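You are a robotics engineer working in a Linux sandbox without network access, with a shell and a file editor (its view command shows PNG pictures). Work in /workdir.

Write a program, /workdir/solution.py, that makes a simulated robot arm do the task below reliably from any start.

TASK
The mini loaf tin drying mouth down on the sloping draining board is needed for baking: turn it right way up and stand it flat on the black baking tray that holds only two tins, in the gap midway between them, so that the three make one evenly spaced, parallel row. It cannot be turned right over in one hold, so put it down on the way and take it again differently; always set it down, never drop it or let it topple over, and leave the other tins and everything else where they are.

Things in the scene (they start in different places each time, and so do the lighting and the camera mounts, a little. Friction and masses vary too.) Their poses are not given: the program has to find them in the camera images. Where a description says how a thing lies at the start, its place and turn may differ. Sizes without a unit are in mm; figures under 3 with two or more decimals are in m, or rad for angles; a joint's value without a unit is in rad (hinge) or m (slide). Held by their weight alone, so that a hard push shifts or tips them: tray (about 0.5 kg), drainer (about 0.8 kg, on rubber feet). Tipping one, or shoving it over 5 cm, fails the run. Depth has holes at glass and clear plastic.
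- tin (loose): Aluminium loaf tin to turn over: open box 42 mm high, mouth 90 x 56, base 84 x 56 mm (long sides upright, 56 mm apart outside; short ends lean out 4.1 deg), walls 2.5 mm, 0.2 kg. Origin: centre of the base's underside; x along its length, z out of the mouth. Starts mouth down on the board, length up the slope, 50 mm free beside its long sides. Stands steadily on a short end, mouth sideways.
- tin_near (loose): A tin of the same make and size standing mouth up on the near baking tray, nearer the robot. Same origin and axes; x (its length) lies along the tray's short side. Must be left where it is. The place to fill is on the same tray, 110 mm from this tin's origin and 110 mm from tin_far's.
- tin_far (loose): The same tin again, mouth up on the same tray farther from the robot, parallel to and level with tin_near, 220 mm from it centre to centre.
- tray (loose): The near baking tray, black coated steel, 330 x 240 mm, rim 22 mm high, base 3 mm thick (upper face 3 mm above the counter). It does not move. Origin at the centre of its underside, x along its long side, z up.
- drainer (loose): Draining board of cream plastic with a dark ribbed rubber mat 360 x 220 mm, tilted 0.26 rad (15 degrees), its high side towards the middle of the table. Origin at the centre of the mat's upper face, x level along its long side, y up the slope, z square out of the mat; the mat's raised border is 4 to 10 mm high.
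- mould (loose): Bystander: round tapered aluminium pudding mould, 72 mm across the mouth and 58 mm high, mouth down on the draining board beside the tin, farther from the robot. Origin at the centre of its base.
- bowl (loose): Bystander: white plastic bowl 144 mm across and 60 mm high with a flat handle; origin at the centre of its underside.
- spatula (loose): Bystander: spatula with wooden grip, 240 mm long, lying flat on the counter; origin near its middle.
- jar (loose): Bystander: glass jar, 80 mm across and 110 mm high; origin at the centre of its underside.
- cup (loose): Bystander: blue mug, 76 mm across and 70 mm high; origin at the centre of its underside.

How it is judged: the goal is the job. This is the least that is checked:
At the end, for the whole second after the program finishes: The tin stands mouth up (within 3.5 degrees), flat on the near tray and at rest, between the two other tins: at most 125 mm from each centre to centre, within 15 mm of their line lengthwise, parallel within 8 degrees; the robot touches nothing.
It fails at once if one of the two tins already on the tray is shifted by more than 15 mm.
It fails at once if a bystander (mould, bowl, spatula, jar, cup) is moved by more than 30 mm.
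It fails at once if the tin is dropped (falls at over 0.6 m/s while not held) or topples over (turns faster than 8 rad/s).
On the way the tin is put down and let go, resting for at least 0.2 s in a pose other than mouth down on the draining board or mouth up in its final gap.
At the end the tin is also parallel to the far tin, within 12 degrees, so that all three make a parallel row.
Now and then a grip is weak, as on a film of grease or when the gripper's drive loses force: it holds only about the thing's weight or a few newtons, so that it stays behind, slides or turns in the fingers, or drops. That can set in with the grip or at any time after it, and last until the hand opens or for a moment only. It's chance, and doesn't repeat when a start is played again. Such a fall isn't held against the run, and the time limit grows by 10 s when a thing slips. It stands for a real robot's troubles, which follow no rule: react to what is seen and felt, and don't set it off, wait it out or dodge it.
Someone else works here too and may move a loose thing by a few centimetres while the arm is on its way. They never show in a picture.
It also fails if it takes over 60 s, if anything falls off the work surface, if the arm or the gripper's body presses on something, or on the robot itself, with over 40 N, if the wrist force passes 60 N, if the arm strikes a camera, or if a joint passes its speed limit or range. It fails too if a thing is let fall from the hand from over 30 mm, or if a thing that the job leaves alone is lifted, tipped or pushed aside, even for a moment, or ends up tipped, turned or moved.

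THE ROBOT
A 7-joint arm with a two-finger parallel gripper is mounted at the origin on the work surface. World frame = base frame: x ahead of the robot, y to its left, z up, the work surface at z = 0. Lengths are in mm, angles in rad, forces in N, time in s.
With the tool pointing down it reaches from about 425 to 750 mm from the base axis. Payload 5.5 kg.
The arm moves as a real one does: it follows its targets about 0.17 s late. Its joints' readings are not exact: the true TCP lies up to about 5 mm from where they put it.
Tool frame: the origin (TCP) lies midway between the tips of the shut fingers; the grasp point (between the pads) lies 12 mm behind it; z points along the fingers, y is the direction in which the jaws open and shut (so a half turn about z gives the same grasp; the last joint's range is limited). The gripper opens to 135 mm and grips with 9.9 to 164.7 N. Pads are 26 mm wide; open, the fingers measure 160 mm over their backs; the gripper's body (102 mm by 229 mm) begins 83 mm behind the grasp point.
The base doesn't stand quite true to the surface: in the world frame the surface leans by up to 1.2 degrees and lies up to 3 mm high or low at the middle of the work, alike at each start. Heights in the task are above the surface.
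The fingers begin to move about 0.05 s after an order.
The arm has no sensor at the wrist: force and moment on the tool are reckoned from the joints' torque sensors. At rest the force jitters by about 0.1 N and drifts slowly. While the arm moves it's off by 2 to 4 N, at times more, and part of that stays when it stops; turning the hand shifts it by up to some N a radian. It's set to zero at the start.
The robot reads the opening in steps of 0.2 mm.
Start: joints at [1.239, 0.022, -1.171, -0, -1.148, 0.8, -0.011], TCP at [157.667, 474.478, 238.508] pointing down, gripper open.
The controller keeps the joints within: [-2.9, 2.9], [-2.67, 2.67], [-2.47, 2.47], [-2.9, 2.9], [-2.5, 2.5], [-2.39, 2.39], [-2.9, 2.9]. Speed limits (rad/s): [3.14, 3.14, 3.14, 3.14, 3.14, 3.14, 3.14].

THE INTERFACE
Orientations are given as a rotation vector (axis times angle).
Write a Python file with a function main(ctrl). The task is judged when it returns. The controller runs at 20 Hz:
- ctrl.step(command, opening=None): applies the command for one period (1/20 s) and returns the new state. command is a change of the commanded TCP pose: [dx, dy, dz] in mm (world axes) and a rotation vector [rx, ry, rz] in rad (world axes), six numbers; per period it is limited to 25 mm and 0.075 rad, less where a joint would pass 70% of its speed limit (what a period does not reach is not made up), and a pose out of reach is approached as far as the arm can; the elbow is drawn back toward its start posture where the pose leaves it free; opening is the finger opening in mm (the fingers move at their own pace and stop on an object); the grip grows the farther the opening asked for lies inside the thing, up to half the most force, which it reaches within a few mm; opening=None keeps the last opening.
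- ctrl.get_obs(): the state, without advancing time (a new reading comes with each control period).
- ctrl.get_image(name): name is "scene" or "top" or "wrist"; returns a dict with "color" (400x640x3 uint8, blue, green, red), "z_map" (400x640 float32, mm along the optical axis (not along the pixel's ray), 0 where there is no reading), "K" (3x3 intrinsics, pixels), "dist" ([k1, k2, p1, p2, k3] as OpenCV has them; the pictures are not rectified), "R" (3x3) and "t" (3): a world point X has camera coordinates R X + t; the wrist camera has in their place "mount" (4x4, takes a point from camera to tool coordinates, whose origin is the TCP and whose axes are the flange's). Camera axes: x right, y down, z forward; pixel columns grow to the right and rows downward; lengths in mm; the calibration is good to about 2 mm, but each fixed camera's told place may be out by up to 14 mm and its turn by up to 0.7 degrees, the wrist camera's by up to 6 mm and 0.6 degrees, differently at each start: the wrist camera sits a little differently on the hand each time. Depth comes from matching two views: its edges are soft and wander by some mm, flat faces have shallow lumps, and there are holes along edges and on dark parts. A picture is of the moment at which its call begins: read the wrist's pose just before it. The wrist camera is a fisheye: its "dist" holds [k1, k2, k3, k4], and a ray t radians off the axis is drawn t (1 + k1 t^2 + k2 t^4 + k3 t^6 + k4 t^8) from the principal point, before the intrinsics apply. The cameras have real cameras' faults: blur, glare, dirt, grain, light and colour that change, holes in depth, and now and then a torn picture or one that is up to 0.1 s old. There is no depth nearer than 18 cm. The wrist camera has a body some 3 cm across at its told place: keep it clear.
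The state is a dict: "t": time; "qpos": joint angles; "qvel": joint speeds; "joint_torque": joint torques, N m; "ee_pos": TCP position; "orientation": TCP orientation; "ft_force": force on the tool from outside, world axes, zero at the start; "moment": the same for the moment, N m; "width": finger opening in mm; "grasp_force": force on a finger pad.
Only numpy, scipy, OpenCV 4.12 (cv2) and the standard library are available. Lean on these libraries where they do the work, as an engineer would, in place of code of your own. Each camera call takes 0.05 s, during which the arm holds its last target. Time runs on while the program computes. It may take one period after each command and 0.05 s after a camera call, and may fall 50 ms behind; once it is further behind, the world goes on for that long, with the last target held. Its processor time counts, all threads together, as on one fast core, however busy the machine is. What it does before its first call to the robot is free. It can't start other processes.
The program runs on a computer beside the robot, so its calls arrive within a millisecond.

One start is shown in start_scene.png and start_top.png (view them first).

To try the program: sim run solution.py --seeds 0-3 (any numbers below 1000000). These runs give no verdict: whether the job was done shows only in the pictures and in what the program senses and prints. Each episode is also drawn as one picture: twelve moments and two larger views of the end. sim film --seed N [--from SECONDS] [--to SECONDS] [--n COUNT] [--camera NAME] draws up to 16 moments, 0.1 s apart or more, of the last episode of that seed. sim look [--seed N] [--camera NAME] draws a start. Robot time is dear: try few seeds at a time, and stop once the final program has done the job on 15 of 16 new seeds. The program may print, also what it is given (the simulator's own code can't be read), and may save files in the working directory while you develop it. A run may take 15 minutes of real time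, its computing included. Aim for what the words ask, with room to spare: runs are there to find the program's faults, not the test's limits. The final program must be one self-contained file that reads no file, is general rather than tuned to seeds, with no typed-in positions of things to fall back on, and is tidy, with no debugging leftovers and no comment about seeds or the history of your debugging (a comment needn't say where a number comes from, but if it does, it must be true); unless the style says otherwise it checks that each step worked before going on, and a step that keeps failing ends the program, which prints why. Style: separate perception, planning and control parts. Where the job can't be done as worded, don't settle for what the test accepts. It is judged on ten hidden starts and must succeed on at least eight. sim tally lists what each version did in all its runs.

```bash
cd /workdir; ls -la; sim --help; nproc; python3 -V
```

View /workdir/start_scene.png

View /workdir/start_top.png

```text
total 688
drwxr-xr-x  3 agent agent   4096 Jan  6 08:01 .
drwxr-xr-x 23 root  root    4096 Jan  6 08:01 ..
drwxr-xr-x  2 agent agent   4096 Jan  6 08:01 pics
-rw-r--r--  1 agent agent 360879 Jan  1  1970 start_scene.png
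-rw-r--r--  1 agent agent 323708 Jan  1  1970 start_top.png
usage: sim [-h] {run,look,film,tally} ...

positional arguments:
  {run,look,film,tally}

options:
  -h, --help            show this help message and exit
4
Python 3.13.15
```

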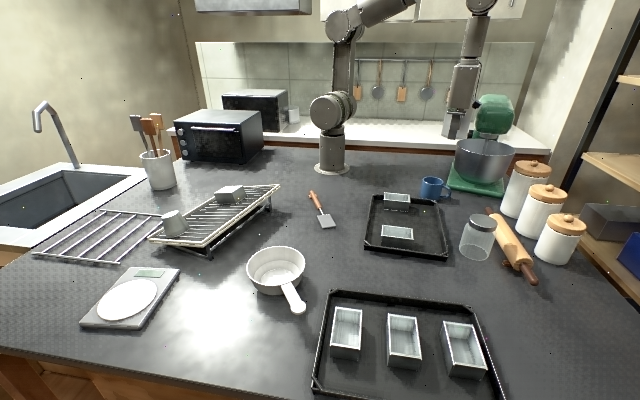

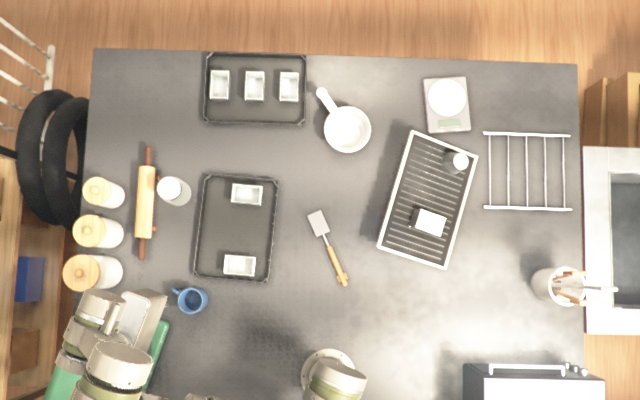

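```bash
cd /workdir; for c in run look film tally; do sim $c --help; done; ls pics; sim tally; python3 -c "import scipy,numpy,cv2;print(scipy.__version__,numpy.__version__,cv2.__version__)"; pip list 2>/dev/null
```

```text
usage: sim run [-h] [--seeds SEEDS] [--film] program

positional arguments:
  program

options:
  -h, --help     show this help message and exit
  --seeds SEEDS
  --film
usage: sim look [-h] [--seed SEED] [--camera CAMERA]

options:
  -h, --help       show this help message and exit
  --seed SEED
  --camera CAMERA
usage: sim film [-h] [--seed SEED] [--from START] [--to STOP] [--n N]
                [--camera CAMERA]

options:
  -h, --help       show this help message and exit
  --seed SEED
  --from START
  --to STOP
  --n N
  --camera CAMERA
usage: sim tally [-h] [program]

positional arguments:
  program

options:
  -h, --help  show this help message and exit
no runs yet
1.16.1 2.3.5 4.12.0
```

```bash
cd /workdir; mkdir -p dev data; cat > dev/cap.py <<'E'
import pickle,time,glob,numpy as np
def main(ctrl):
    o=ctrl.get_obs(); print(o)
    d={'obs':o}
    for n in ['scene','top','wrist']:
        d[n]=[ctrl.get_image(n) for _ in range(3)]
        print(n,{k:np.round(v,3).tolist() for k,v in d[n][0].items() if k not in('color','z_map')})
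    k=len(glob.glob('/workdir/data/cap*.pkl'))
    pickle.dump(d,open('/workdir/data/cap%d_%d.pkl'%(k,time.time()*1000%100000),'wb'))
E
sim run dev/cap.py --seeds 0-5; ls data pics
```

```text
seed 0: ran (1.75 s)
  peaks (forces smoothed over 0.04 s; joint_speed as a share of its limit): {'wrist_N': 0.03, 'joint_speed': 0.0}
  printed:
    {'t': 0.0, 'qpos': array([ 1.23860409e+00,  2.29764895e-02, -1.17156618e+00,  8.05921485e-05,
           -1.14815329e+00,  8.00200965e-01, -1.13980534e-02]), 'qvel': array([-6.65817318e-04, -3.25350539e-04, -5.88920052e-04,  1.14154167e-04,
            4.15316072e-05,  8.20372887e-04,  7.48764874e-05]), 'joint_torque': array([ -0.46595789, -52.30532933,  47.16697839,  -1.85279911,
             5.83822026,  -0.05311391,   0.06760715]), 'ee_pos': array([157.51197168, 474.16191811, 237.96534097]), 'orientation': array([ 1.83752853e+00, -2.54678665e+00,  1.08308075e-03]), 'ft_force': array([0., 0., 0.]), 'moment': array([-0.00319498, -0.00206663, -0.00480576]), 'grasp_force': 0.0, 'width': 135.252}
    scene {'K': [[290.556, 0.0, 319.778], [0.0, 290.556, 199.778], [0.0, 0.0, 1.0]], 'dist': [0.0, 0.0, 0.0, 0.0, 0.0], 'R': [[-0.155, 0.988, 0.009], [0.509, 0.088, -0.856], [-0.846, -0.128, -0.517]], 't': [40.762, -172.909, 1397.242]}
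    top {'K': [[507.333, 0.0, 325.722], [0.0, 507.333, 213.278], [0.0, 0.0, 1.0]], 'dist': [-0.019, 0.0, 0.0, 0.0, 0.0], 'R': [[-0.013, -1.0, 0.005], [-0.994, 0.012, -0.106], [0.106, -0.007, -0.994]], 't': [29.221, 530.754, 1558.076]}
    wrist {'K': [[180.911, 0.0, 319.217], [0.0, 161.011, 203.75], [0.0, 0.0, 1.0]], 'dist': [-0.015, -0.031, 0.01, -0.001], 'mount': [[-0.001, -0.962, -0.271, 84.127], [1.0, -0.001, 0.001, 22.068], [-0.001, -0.271, 0.962, -194.235], [0.0, 0.0, 0.0, 1.0]]}
seed 1: ran (1.75 s)
  peaks (forces smoothed over 0.04 s; joint_speed as a share of its limit): {'wrist_N': 0.03, 'joint_speed': 0.0}
  printed:
    {'t': 0.0, 'qpos': array([ 1.23860554e+00,  2.29778147e-02, -1.17156820e+00,  7.91528307e-05,
           -1.14815288e+00,  8.00204790e-01, -1.14009115e-02]), 'qvel': array([-0.00057737, -0.00010073,  0.00056505,  0.0006374 ,  0.00011746,
            0.00036126,  0.00024816]), 'joint_torque': array([-4.56134775e-01, -5.22322360e+01,  4.72021170e+01, -1.76578967e+00,
            5.90333088e+00, -2.50409443e-02,  6.64627020e-02]), 'ee_pos': array([157.51127779, 474.15986894, 237.96374853]), 'orientation': array([ 1.83753055e+00, -2.54677932e+00,  1.09090630e-03]), 'ft_force': array([0., 0., 0.]), 'moment': array([ 0.00474238, -0.01085034,  0.00321018]), 'grasp_force': 0.0, 'width': 135.252}
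    scene {'K': [[290.556, 0.0, 319.778], [0.0, 290.556, 199.778], [0.0, 0.0, 1.0]], 'dist': [0.0, 0.0, 0.0, 0.0, 0.0], 'R': [[-0.121, 0.993, 0.008], [0.491, 0.067, -0.868], [-0.863, -0.101, -0.496]], 't': [17.136, -181.18, 1381.757]}
    top {'K': [[507.333, 0.0, 325.722], [0.0, 507.333, 213.278], [0.0, 0.0, 1.0]], 'dist': [-0.019, 0.0, 0.0, 0.0, 0.0], 'R': [[-0.02, -1.0, -0.005], [-0.993, 0.02, -0.114], [0.114, 0.002, -0.993]], 't': [60.797, 516.253, 1571.687]}
    wrist {'K': [[180.911, 0.0, 319.217], [0.0, 161.011, 203.75], [0.0, 0.0, 1.0]], 'dist': [-0.015, -0.031, 0.01, -0.001], 'mount': [[-0.001, -0.962, -0.271, 84.127], [1.0, -0.001, 0.001, 22.069], [-0.001, -0.271, 0.962, -194.227], [0.0, 0.0, 0.0, 1.0]]}
seed 2: ran (1.75 s)
  peaks (forces smoothed over 0.04 s; joint_speed as a share of its limit): {'wrist_N': 0.03, 'joint_speed': 0.0}
  printed:
    {'t': 0.0, 'qpos': array([ 1.23860748e+00,  2.29778642e-02, -1.17156727e+00,  8.04573066e-05,
           -1.14815445e+00,  8.00205950e-01, -1.13999478e-02]), 'qvel': array([ 3.16068535e-04,  1.40599164e-04,  2.74472586e-04, -3.26795805e-04,
            4.27893632e-05,  5.26433062e-05,  6.11941434e-05]), 'joint_torque': array([-4.67276525e-01, -5.22993274e+01,  4.70928733e+01, -1.85359639e+00,
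            5.85824496e+00, -4.81531654e-02, -1.14548515e-02]), 'ee_pos': array([157.5094159 , 474.15949516, 237.96401034]), 'orientation': array([ 1.83753112e+00, -2.54677619e+00,  1.09102623e-03]), 'ft_force': array([0., 0., 0.]), 'moment': array([ 0.00119435,  0.00623101, -0.00339364]), 'grasp_force': 0.0, 'width': 135.252}
    scene {'K': [[290.556, 0.0, 319.778], [0.0, 290.556, 199.778], [0.0, 0.0, 1.0]], 'dist': [0.0, 0.0, 0.0, 0.0, 0.0], 'R': [[-0.167, 0.986, -0.017], [0.505, 0.071, -0.86], [-0.847, -0.152, -0.51]], 't': [61.203, -191.104, 1401.726]}
    top {'K': [[507.333, 0.0, 325.722], [0.0, 507.333, 213.278], [0.0, 0.0, 1.0]], 'dist': [-0.019, 0.0, 0.0, 0.0, 0.0], 'R': [[0.013, -1.0, 0.023], [-0.993, -0.016, -0.114], [0.115, -0.021, -0.993]], 't': [17.371, 539.279, 1583.993]}
    wrist {'K': [[180.911, 0.0, 319.217], [0.0, 161.011, 203.75], [0.0, 0.0, 1.0]], 'dist': [-0.015, -0.031, 0.01, -0.001], 'mount': [[-0.001, -0.962, -0.271, 84.135], [1.0, -0.001, 0.001, 22.074], [-0.001, -0.271, 0.962, -194.221], [0.0, 0.0, 0.0, 1.0]]}
seed 3: ran (1.75 s)
  peaks (forces smoothed over 0.04 s; joint_speed as a share of its limit): {'wrist_N': 0.03, 'joint_speed': 0.0}
  printed:
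    {'t': 0.0, 'qpos': array([ 1.23860608e+00,  2.29776040e-02, -1.17156871e+00,  8.02929809e-05,
           -1.14815093e+00,  8.00204028e-01, -1.13994919e-02]), 'qvel': array([ 3.48537295e-07,  2.59972240e-04, -2.07361132e-04, -1.85969180e-04,
           -2.50245395e-04, -4.65867525e-04, -1.76821101e-05]), 'joint_torque': array([-3.93067738e-01, -5.22681140e+01,  4.71310345e+01, -1.92034908e+00,
            5.85634467e+00, -5.72795934e-03,  8.17175937e-02]), 'ee_pos': array([157.51084222, 474.16122417, 237.96377337]), 'orientation': array([ 1.83753076e+00, -2.54678084e+00,  1.08737339e-03]), 'ft_force': array([0., 0., 0.]), 'moment': array([-0.00315626, -0.00438777, -0.00670966]), 'grasp_force': 0.0, 'width': 135.252}
    scene {'K': [[290.556, 0.0, 319.778], [0.0, 290.556, 199.778], [0.0, 0.0, 1.0]], 'dist': [0.0, 0.0, 0.0, 0.0, 0.0], 'R': [[-0.155, 0.988, -0.012], [0.509, 0.069, -0.858], [-0.847, -0.14, -0.513]], 't': [57.146, -195.22, 1402.23]}
    top {'K': [[507.333, 0.0, 325.722], [0.0, 507.333, 213.278], [0.0, 0.0, 1.0]], 'dist': [-0.019, 0.0, 0.0, 0.0, 0.0], 'R': [[0.024, -1.0, 0.004], [-0.996, -0.024, -0.087], [0.087, -0.002, -0.996]], 't': [27.765, 508.061, 1595.483]}
    wrist {'K': [[180.911, 0.0, 319.217], [0.0, 161.011, 203.75], [0.0, 0.0, 1.0]], 'dist': [-0.015, -0.031, 0.01, -0.001], 'mount': [[-0.001, -0.962, -0.271, 84.129], [1.0, -0.001, 0.001, 22.07], [-0.001, -0.271, 0.962, -194.23], [0.0, 0.0, 0.0, 1.0]]}
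seed 4: ran (1.75 s)
  peaks (forces smoothed over 0.04 s; joint_speed as a share of its limit): {'wrist_N': 0.03, 'joint_speed': 0.0}
  printed:
    {'t': 0.0, 'qpos': array([ 1.23860588e+00,  2.29778756e-02, -1.17156768e+00,  8.14524233e-05,
           -1.14815258e+00,  8.00203929e-01, -1.14026297e-02]), 'qvel': array([-2.35850852e-04, -3.43447303e-04, -3.65677002e-04,  2.56802290e-04,
           -1.82694502e-05, -2.19008320e-04, -1.92503397e-05]), 'joint_torque': array([-4.41045713e-01, -5.23584822e+01,  4.71043238e+01, -1.84019193e+00,
            5.82309360e+00,  4.80727231e-02, -2.91617028e-02]), 'ee_pos': array([157.51023694, 474.16097324, 237.96397084]), 'orientation': array([ 1.83753430e+00, -2.54677673e+00,  1.08669275e-03]), 'ft_force': array([0., 0., 0.]), 'moment': array([ 0.01246264, -0.00895119,  0.01338345]), 'grasp_force': 0.0, 'width': 135.252}
    scene {'K': [[290.556, 0.0, 319.778], [0.0, 290.556, 199.778], [0.0, 0.0, 1.0]], 'dist': [0.0, 0.0, 0.0, 0.0, 0.0], 'R': [[-0.147, 0.989, -0.011], [0.482, 0.062, -0.874], [-0.864, -0.134, -0.486]], 't': [22.508, -144.673, 1411.547]}
    top {'K': [[507.333, 0.0, 325.722], [0.0, 507.333, 213.278], [0.0, 0.0, 1.0]], 'dist': [-0.019, 0.0, 0.0, 0.0, 0.0], 'R': [[0.007, -1.0, -0.007], [-0.993, -0.006, -0.115], [0.115, 0.008, -0.993]], 't': [41.384, 522.572, 1570.377]}
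    wrist {'K': [[180.911, 0.0, 319.217], [0.0, 161.011, 203.75], [0.0, 0.0, 1.0]], 'dist': [-0.015, -0.031, 0.01, -0.001], 'mount': [[-0.001, -0.962, -0.271, 84.123], [1.0, -0.001, 0.001, 22.067], [-0.001, -0.271, 0.962, -194.227], [0.0, 0.0, 0.0, 1.0]]}
seed 5: ran (1.75 s)
  peaks (forces smoothed over 0.04 s; joint_speed as a share of its limit): {'wrist_N': 0.03, 'joint_speed': 0.0}
  printed:
    {'t': 0.0, 'qpos': array([ 1.23860619e+00,  2.29763423e-02, -1.17156805e+00,  7.80878827e-05,
           -1.14815230e+00,  8.00202112e-01, -1.14030677e-02]), 'qvel': array([-3.57640872e-04, -6.11005630e-04,  9.59289040e-05,  1.04725372e-04,
            1.63619868e-05, -8.60696326e-04, -3.69930692e-04]), 'joint_torque': array([ -0.41055867, -52.3762353 ,  47.171315  ,  -1.95399351,
             5.80990374,  -0.06630578,   0.09743543]), 'ee_pos': array([157.51197469, 474.16122241, 237.96462587]), 'orientation': array([ 1.83753629e+00, -2.54678080e+00,  1.08777287e-03]), 'ft_force': array([0., 0., 0.]), 'moment': array([-0.00105324,  0.00281918,  0.00451917]), 'grasp_force': 0.0, 'width': 135.252}
    scene {'K': [[290.556, 0.0, 319.778], [0.0, 290.556, 199.778], [0.0, 0.0, 1.0]], 'dist': [0.0, 0.0, 0.0, 0.0, 0.0], 'R': [[-0.166, 0.986, 0.013], [0.493, 0.095, -0.865], [-0.854, -0.137, -0.502]], 't': [61.824, -167.501, 1398.407]}
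    top {'K': [[507.333, 0.0, 325.722], [0.0, 507.333, 213.278], [0.0, 0.0, 1.0]], 'dist': [-0.019, 0.0, 0.0, 0.0, 0.0], 'R': [[-0.021, -1.0, 0.018], [-0.994, 0.019, -0.105], [0.105, -0.02, -0.994]], 't': [35.222, 515.302, 1565.552]}
    wrist {'K': [[180.911, 0.0, 319.217], [0.0, 161.011, 203.75], [0.0, 0.0, 1.0]], 'dist': [-0.015, -0.031, 0.01, -0.001], 'mount': [[-0.001, -0.962, -0.271, 84.136], [1.0, -0.001, 0.001, 22.074], [-0.001, -0.271, 0.962, -194.226], [0.0, 0.0, 0.0, 1.0]]}
6 run
data:
cap0_90209.pkl
cap1_90893.pkl
cap2_91882.pkl
cap3_91937.pkl
cap4_18860.pkl
cap5_19320.pkl

pics:
```

```bash
cd /workdir; cat > dev/v1.py <<'E'
import pickle,glob,cv2,numpy as np
def cloud(im):
    v,u=np.mgrid[:400,:640]
    n=cv2.undistortPoints(np.stack([u,v],-1).reshape(-1,1,2).astype(np.float32),np.array(im['K']),np.array(im['dist'])).reshape(400,640,2)
    z=im['z_map'];P=np.dstack([n*z[...,None],z])
    return (P-im['t'])@im['R']
rows=[]
for f in sorted(glob.glob('data/cap*')):
    d=pickle.load(open(f,'rb'));im=d['top'][0]
    W=cloud(im);h=cv2.applyColorMap(np.clip((W[...,2]+20)*1.4,0,255).astype(np.uint8),cv2.COLORMAP_TURBO);h[im['z_map']==0]=0
    rows.append(np.hstack([im['color'],h,d['scene'][0]['color']]))
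cv2.imwrite('pics/a.png',np.vstack(rows[:3]));cv2.imwrite('pics/b.png',np.vstack(rows[3:]))
cv2.imwrite('pics/c.png',d['wrist'][0]['color'])
E
python3 dev/v1.py
```

View /workdir/pics/a.png

View /workdir/pics/b.png

View /workdir/pics/c.png

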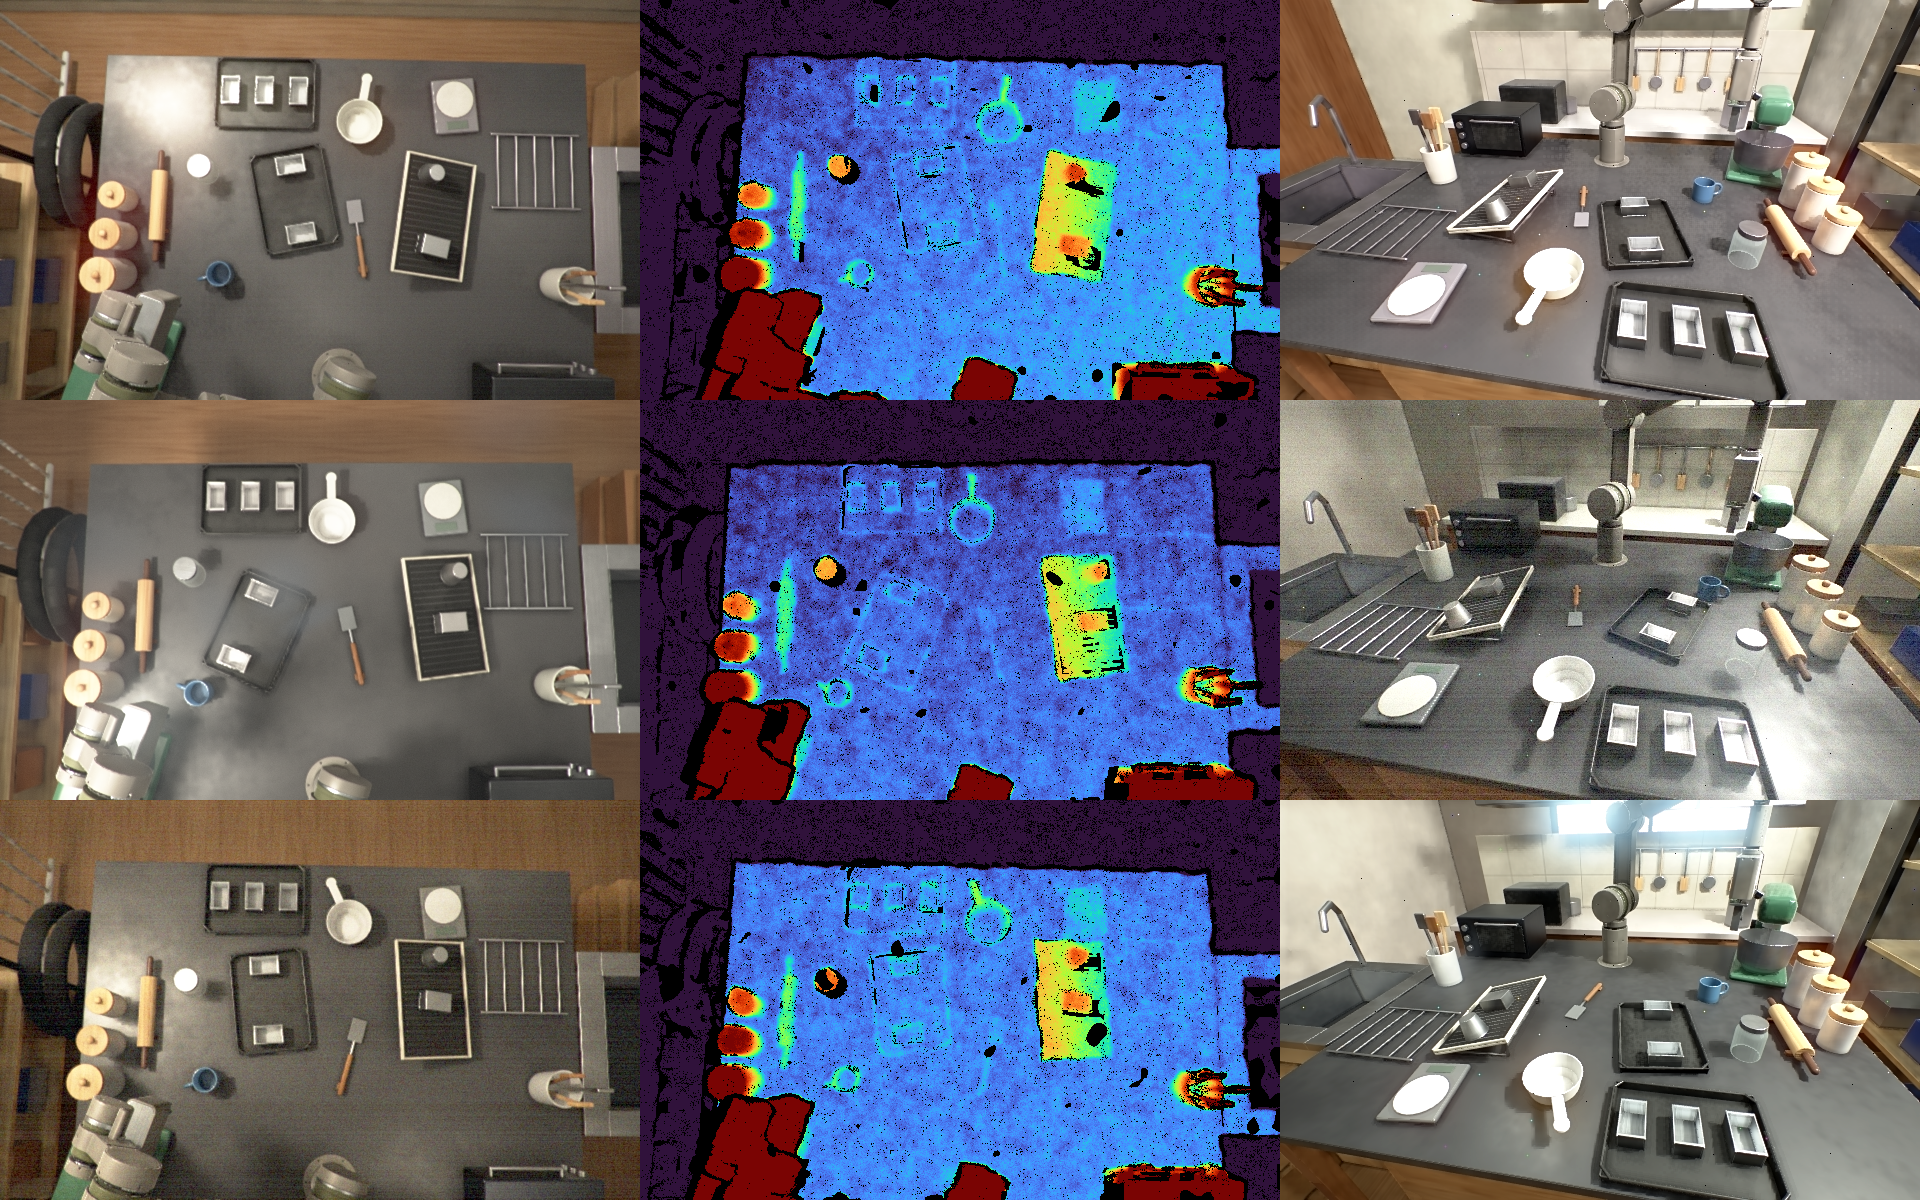

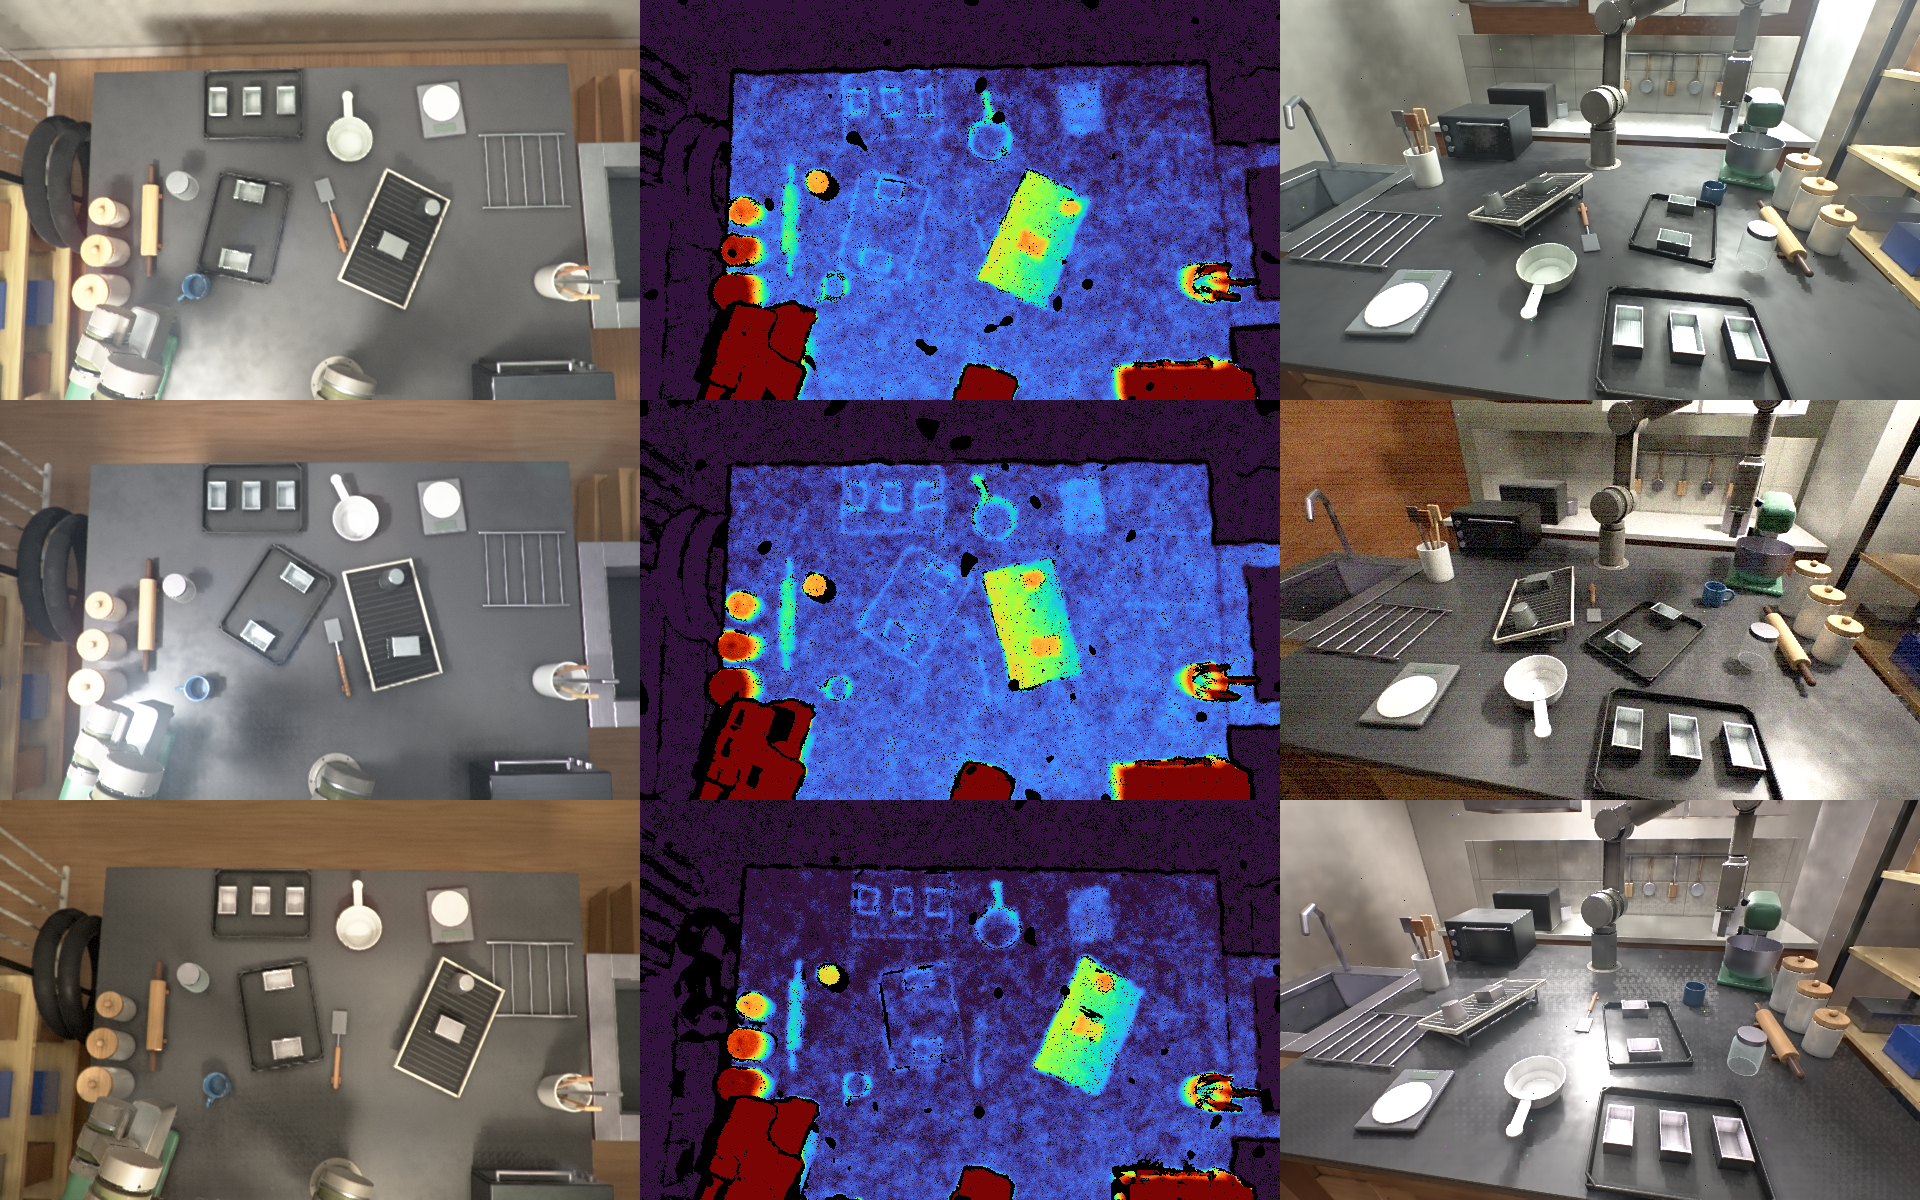

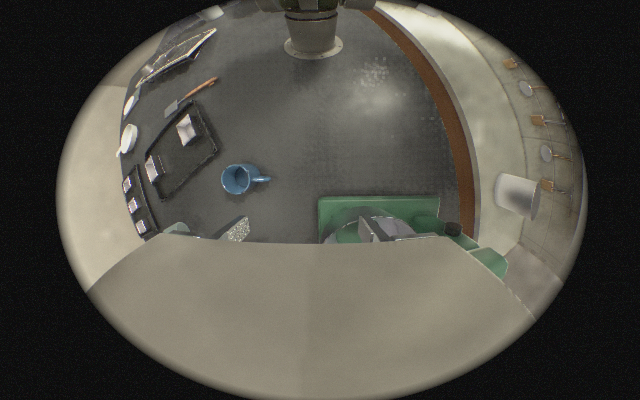

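```bash
cd /workdir; cat > dev/v2.py <<'E'
import pickle,glob,cv2,numpy as np
exec(open('dev/v1.py').read().split('rows=')[0])
rows=[]
for f in sorted(glob.glob('data/cap*')):
    d=pickle.load(open(f,'rb'))
    out=[]
    for c in ['top','scene']:
        W=cloud(d[c][0]);W2=cloud(d[c][2])
        m=(d[c][0]['z_map']>0)&(d[c][2]['z_map']>0)&(W[...,0]>150)&(W[...,0]<1000)&(abs(W[...,1])<600)&(abs(W[...,2])<30)
        A=np.c_[W[m][:,:2]-[550,0],np.ones(m.sum())];z=W[m][:,2];k=np.ones(len(z),bool)
        for i in range(5):
            p=np.linalg.lstsq(A[k],z[k],rcond=None)[0];r=z-A@p;k=abs(r)<2.5*r[k].std()
        print(c,p.round(4),r[k].std().round(2),(W[m][:,2]-W2[m][:,2])[k].std().round(2),end=' | ')
        h=W[...,2]-(W[...,0]-550)*p[0]-W[...,1]*p[1]-p[2]
        h=cv2.applyColorMap(np.clip((h+10)*2,0,255).astype(np.uint8),cv2.COLORMAP_TURBO);h[d[c][0]['z_map']==0]=0
        out.append(h)
    z=d['wrist'][0]['z_map'];h=cv2.applyColorMap(np.clip(z/3,0,255).astype(np.uint8),cv2.COLORMAP_TURBO);h[z==0]=0
    rows.append(np.hstack(out+[h]))
    print()
cv2.imwrite('pics/a.png',np.vstack(rows[:2]))
E
python3 dev/v2.py
python3 - <<'E'
import pickle,glob,cv2,numpy as np
import os;os.chdir('/workdir')
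exec(open('dev/v1.py').read().split('rows=')[0])
d=pickle.load(open(sorted(glob.glob('data/cap*'))[0],'rb'));W=cloud(d['top'][0])
for u,v in [(433,245),(432,172),(290,165),(300,235),(296,200),(398,210),(198,165),(218,272),(265,90),(360,120)]: print(u,v,W[v,u].round())
E
```

View /workdir/pics/a.png

```text
top [-0.0101 -0.0125  9.0156] 5.67 6.83 | scene [-0.0068 -0.0082 -2.9055] 2.16 1.81 | 
top [-0.0111 -0.0019  1.1739] 5.8 6.71 | scene [-1.77000e-02  4.50000e-03  1.16259e+01] 2.05 1.81 | 
top [-1.80000e-03 -2.30000e-03  1.05218e+01] 5.62 6.71 | scene [-0.0093  0.0071 -6.8471] 2.26 1.84 | 
top [-0.0115  0.0091 -3.046 ] 5.74 6.84 | scene [-7.8000e-03  2.6000e-03 -5.2626e+00] 2.08 1.78 | 
top [-0.0086 -0.004  -0.4537] 5.81 6.77 | scene [-1.40000e-02 -8.70000e-03  1.02753e+01] 2.09 1.78 | 
top [-1.15000e-02 -2.70000e-03 -1.26992e+01] 5.72 6.88 | scene [-1.58000e-02 -3.70000e-03  1.45846e+01] 1.96 1.77 | 
433 245 [ 411. -281.  124.]
432 172 [ 629. -275.  135.]
290 165 [662. 159.  13.]
300 235 [436. 120.  18.]
296 200 [549. 137.  10.]
398 210 [ 366.   44. 1634.]
198 165 [637. 432. 110.]
218 272 [313. 378.   9.]
265 90 [914. 250.  -1.]
360 120 [818. -65.   7.]
```

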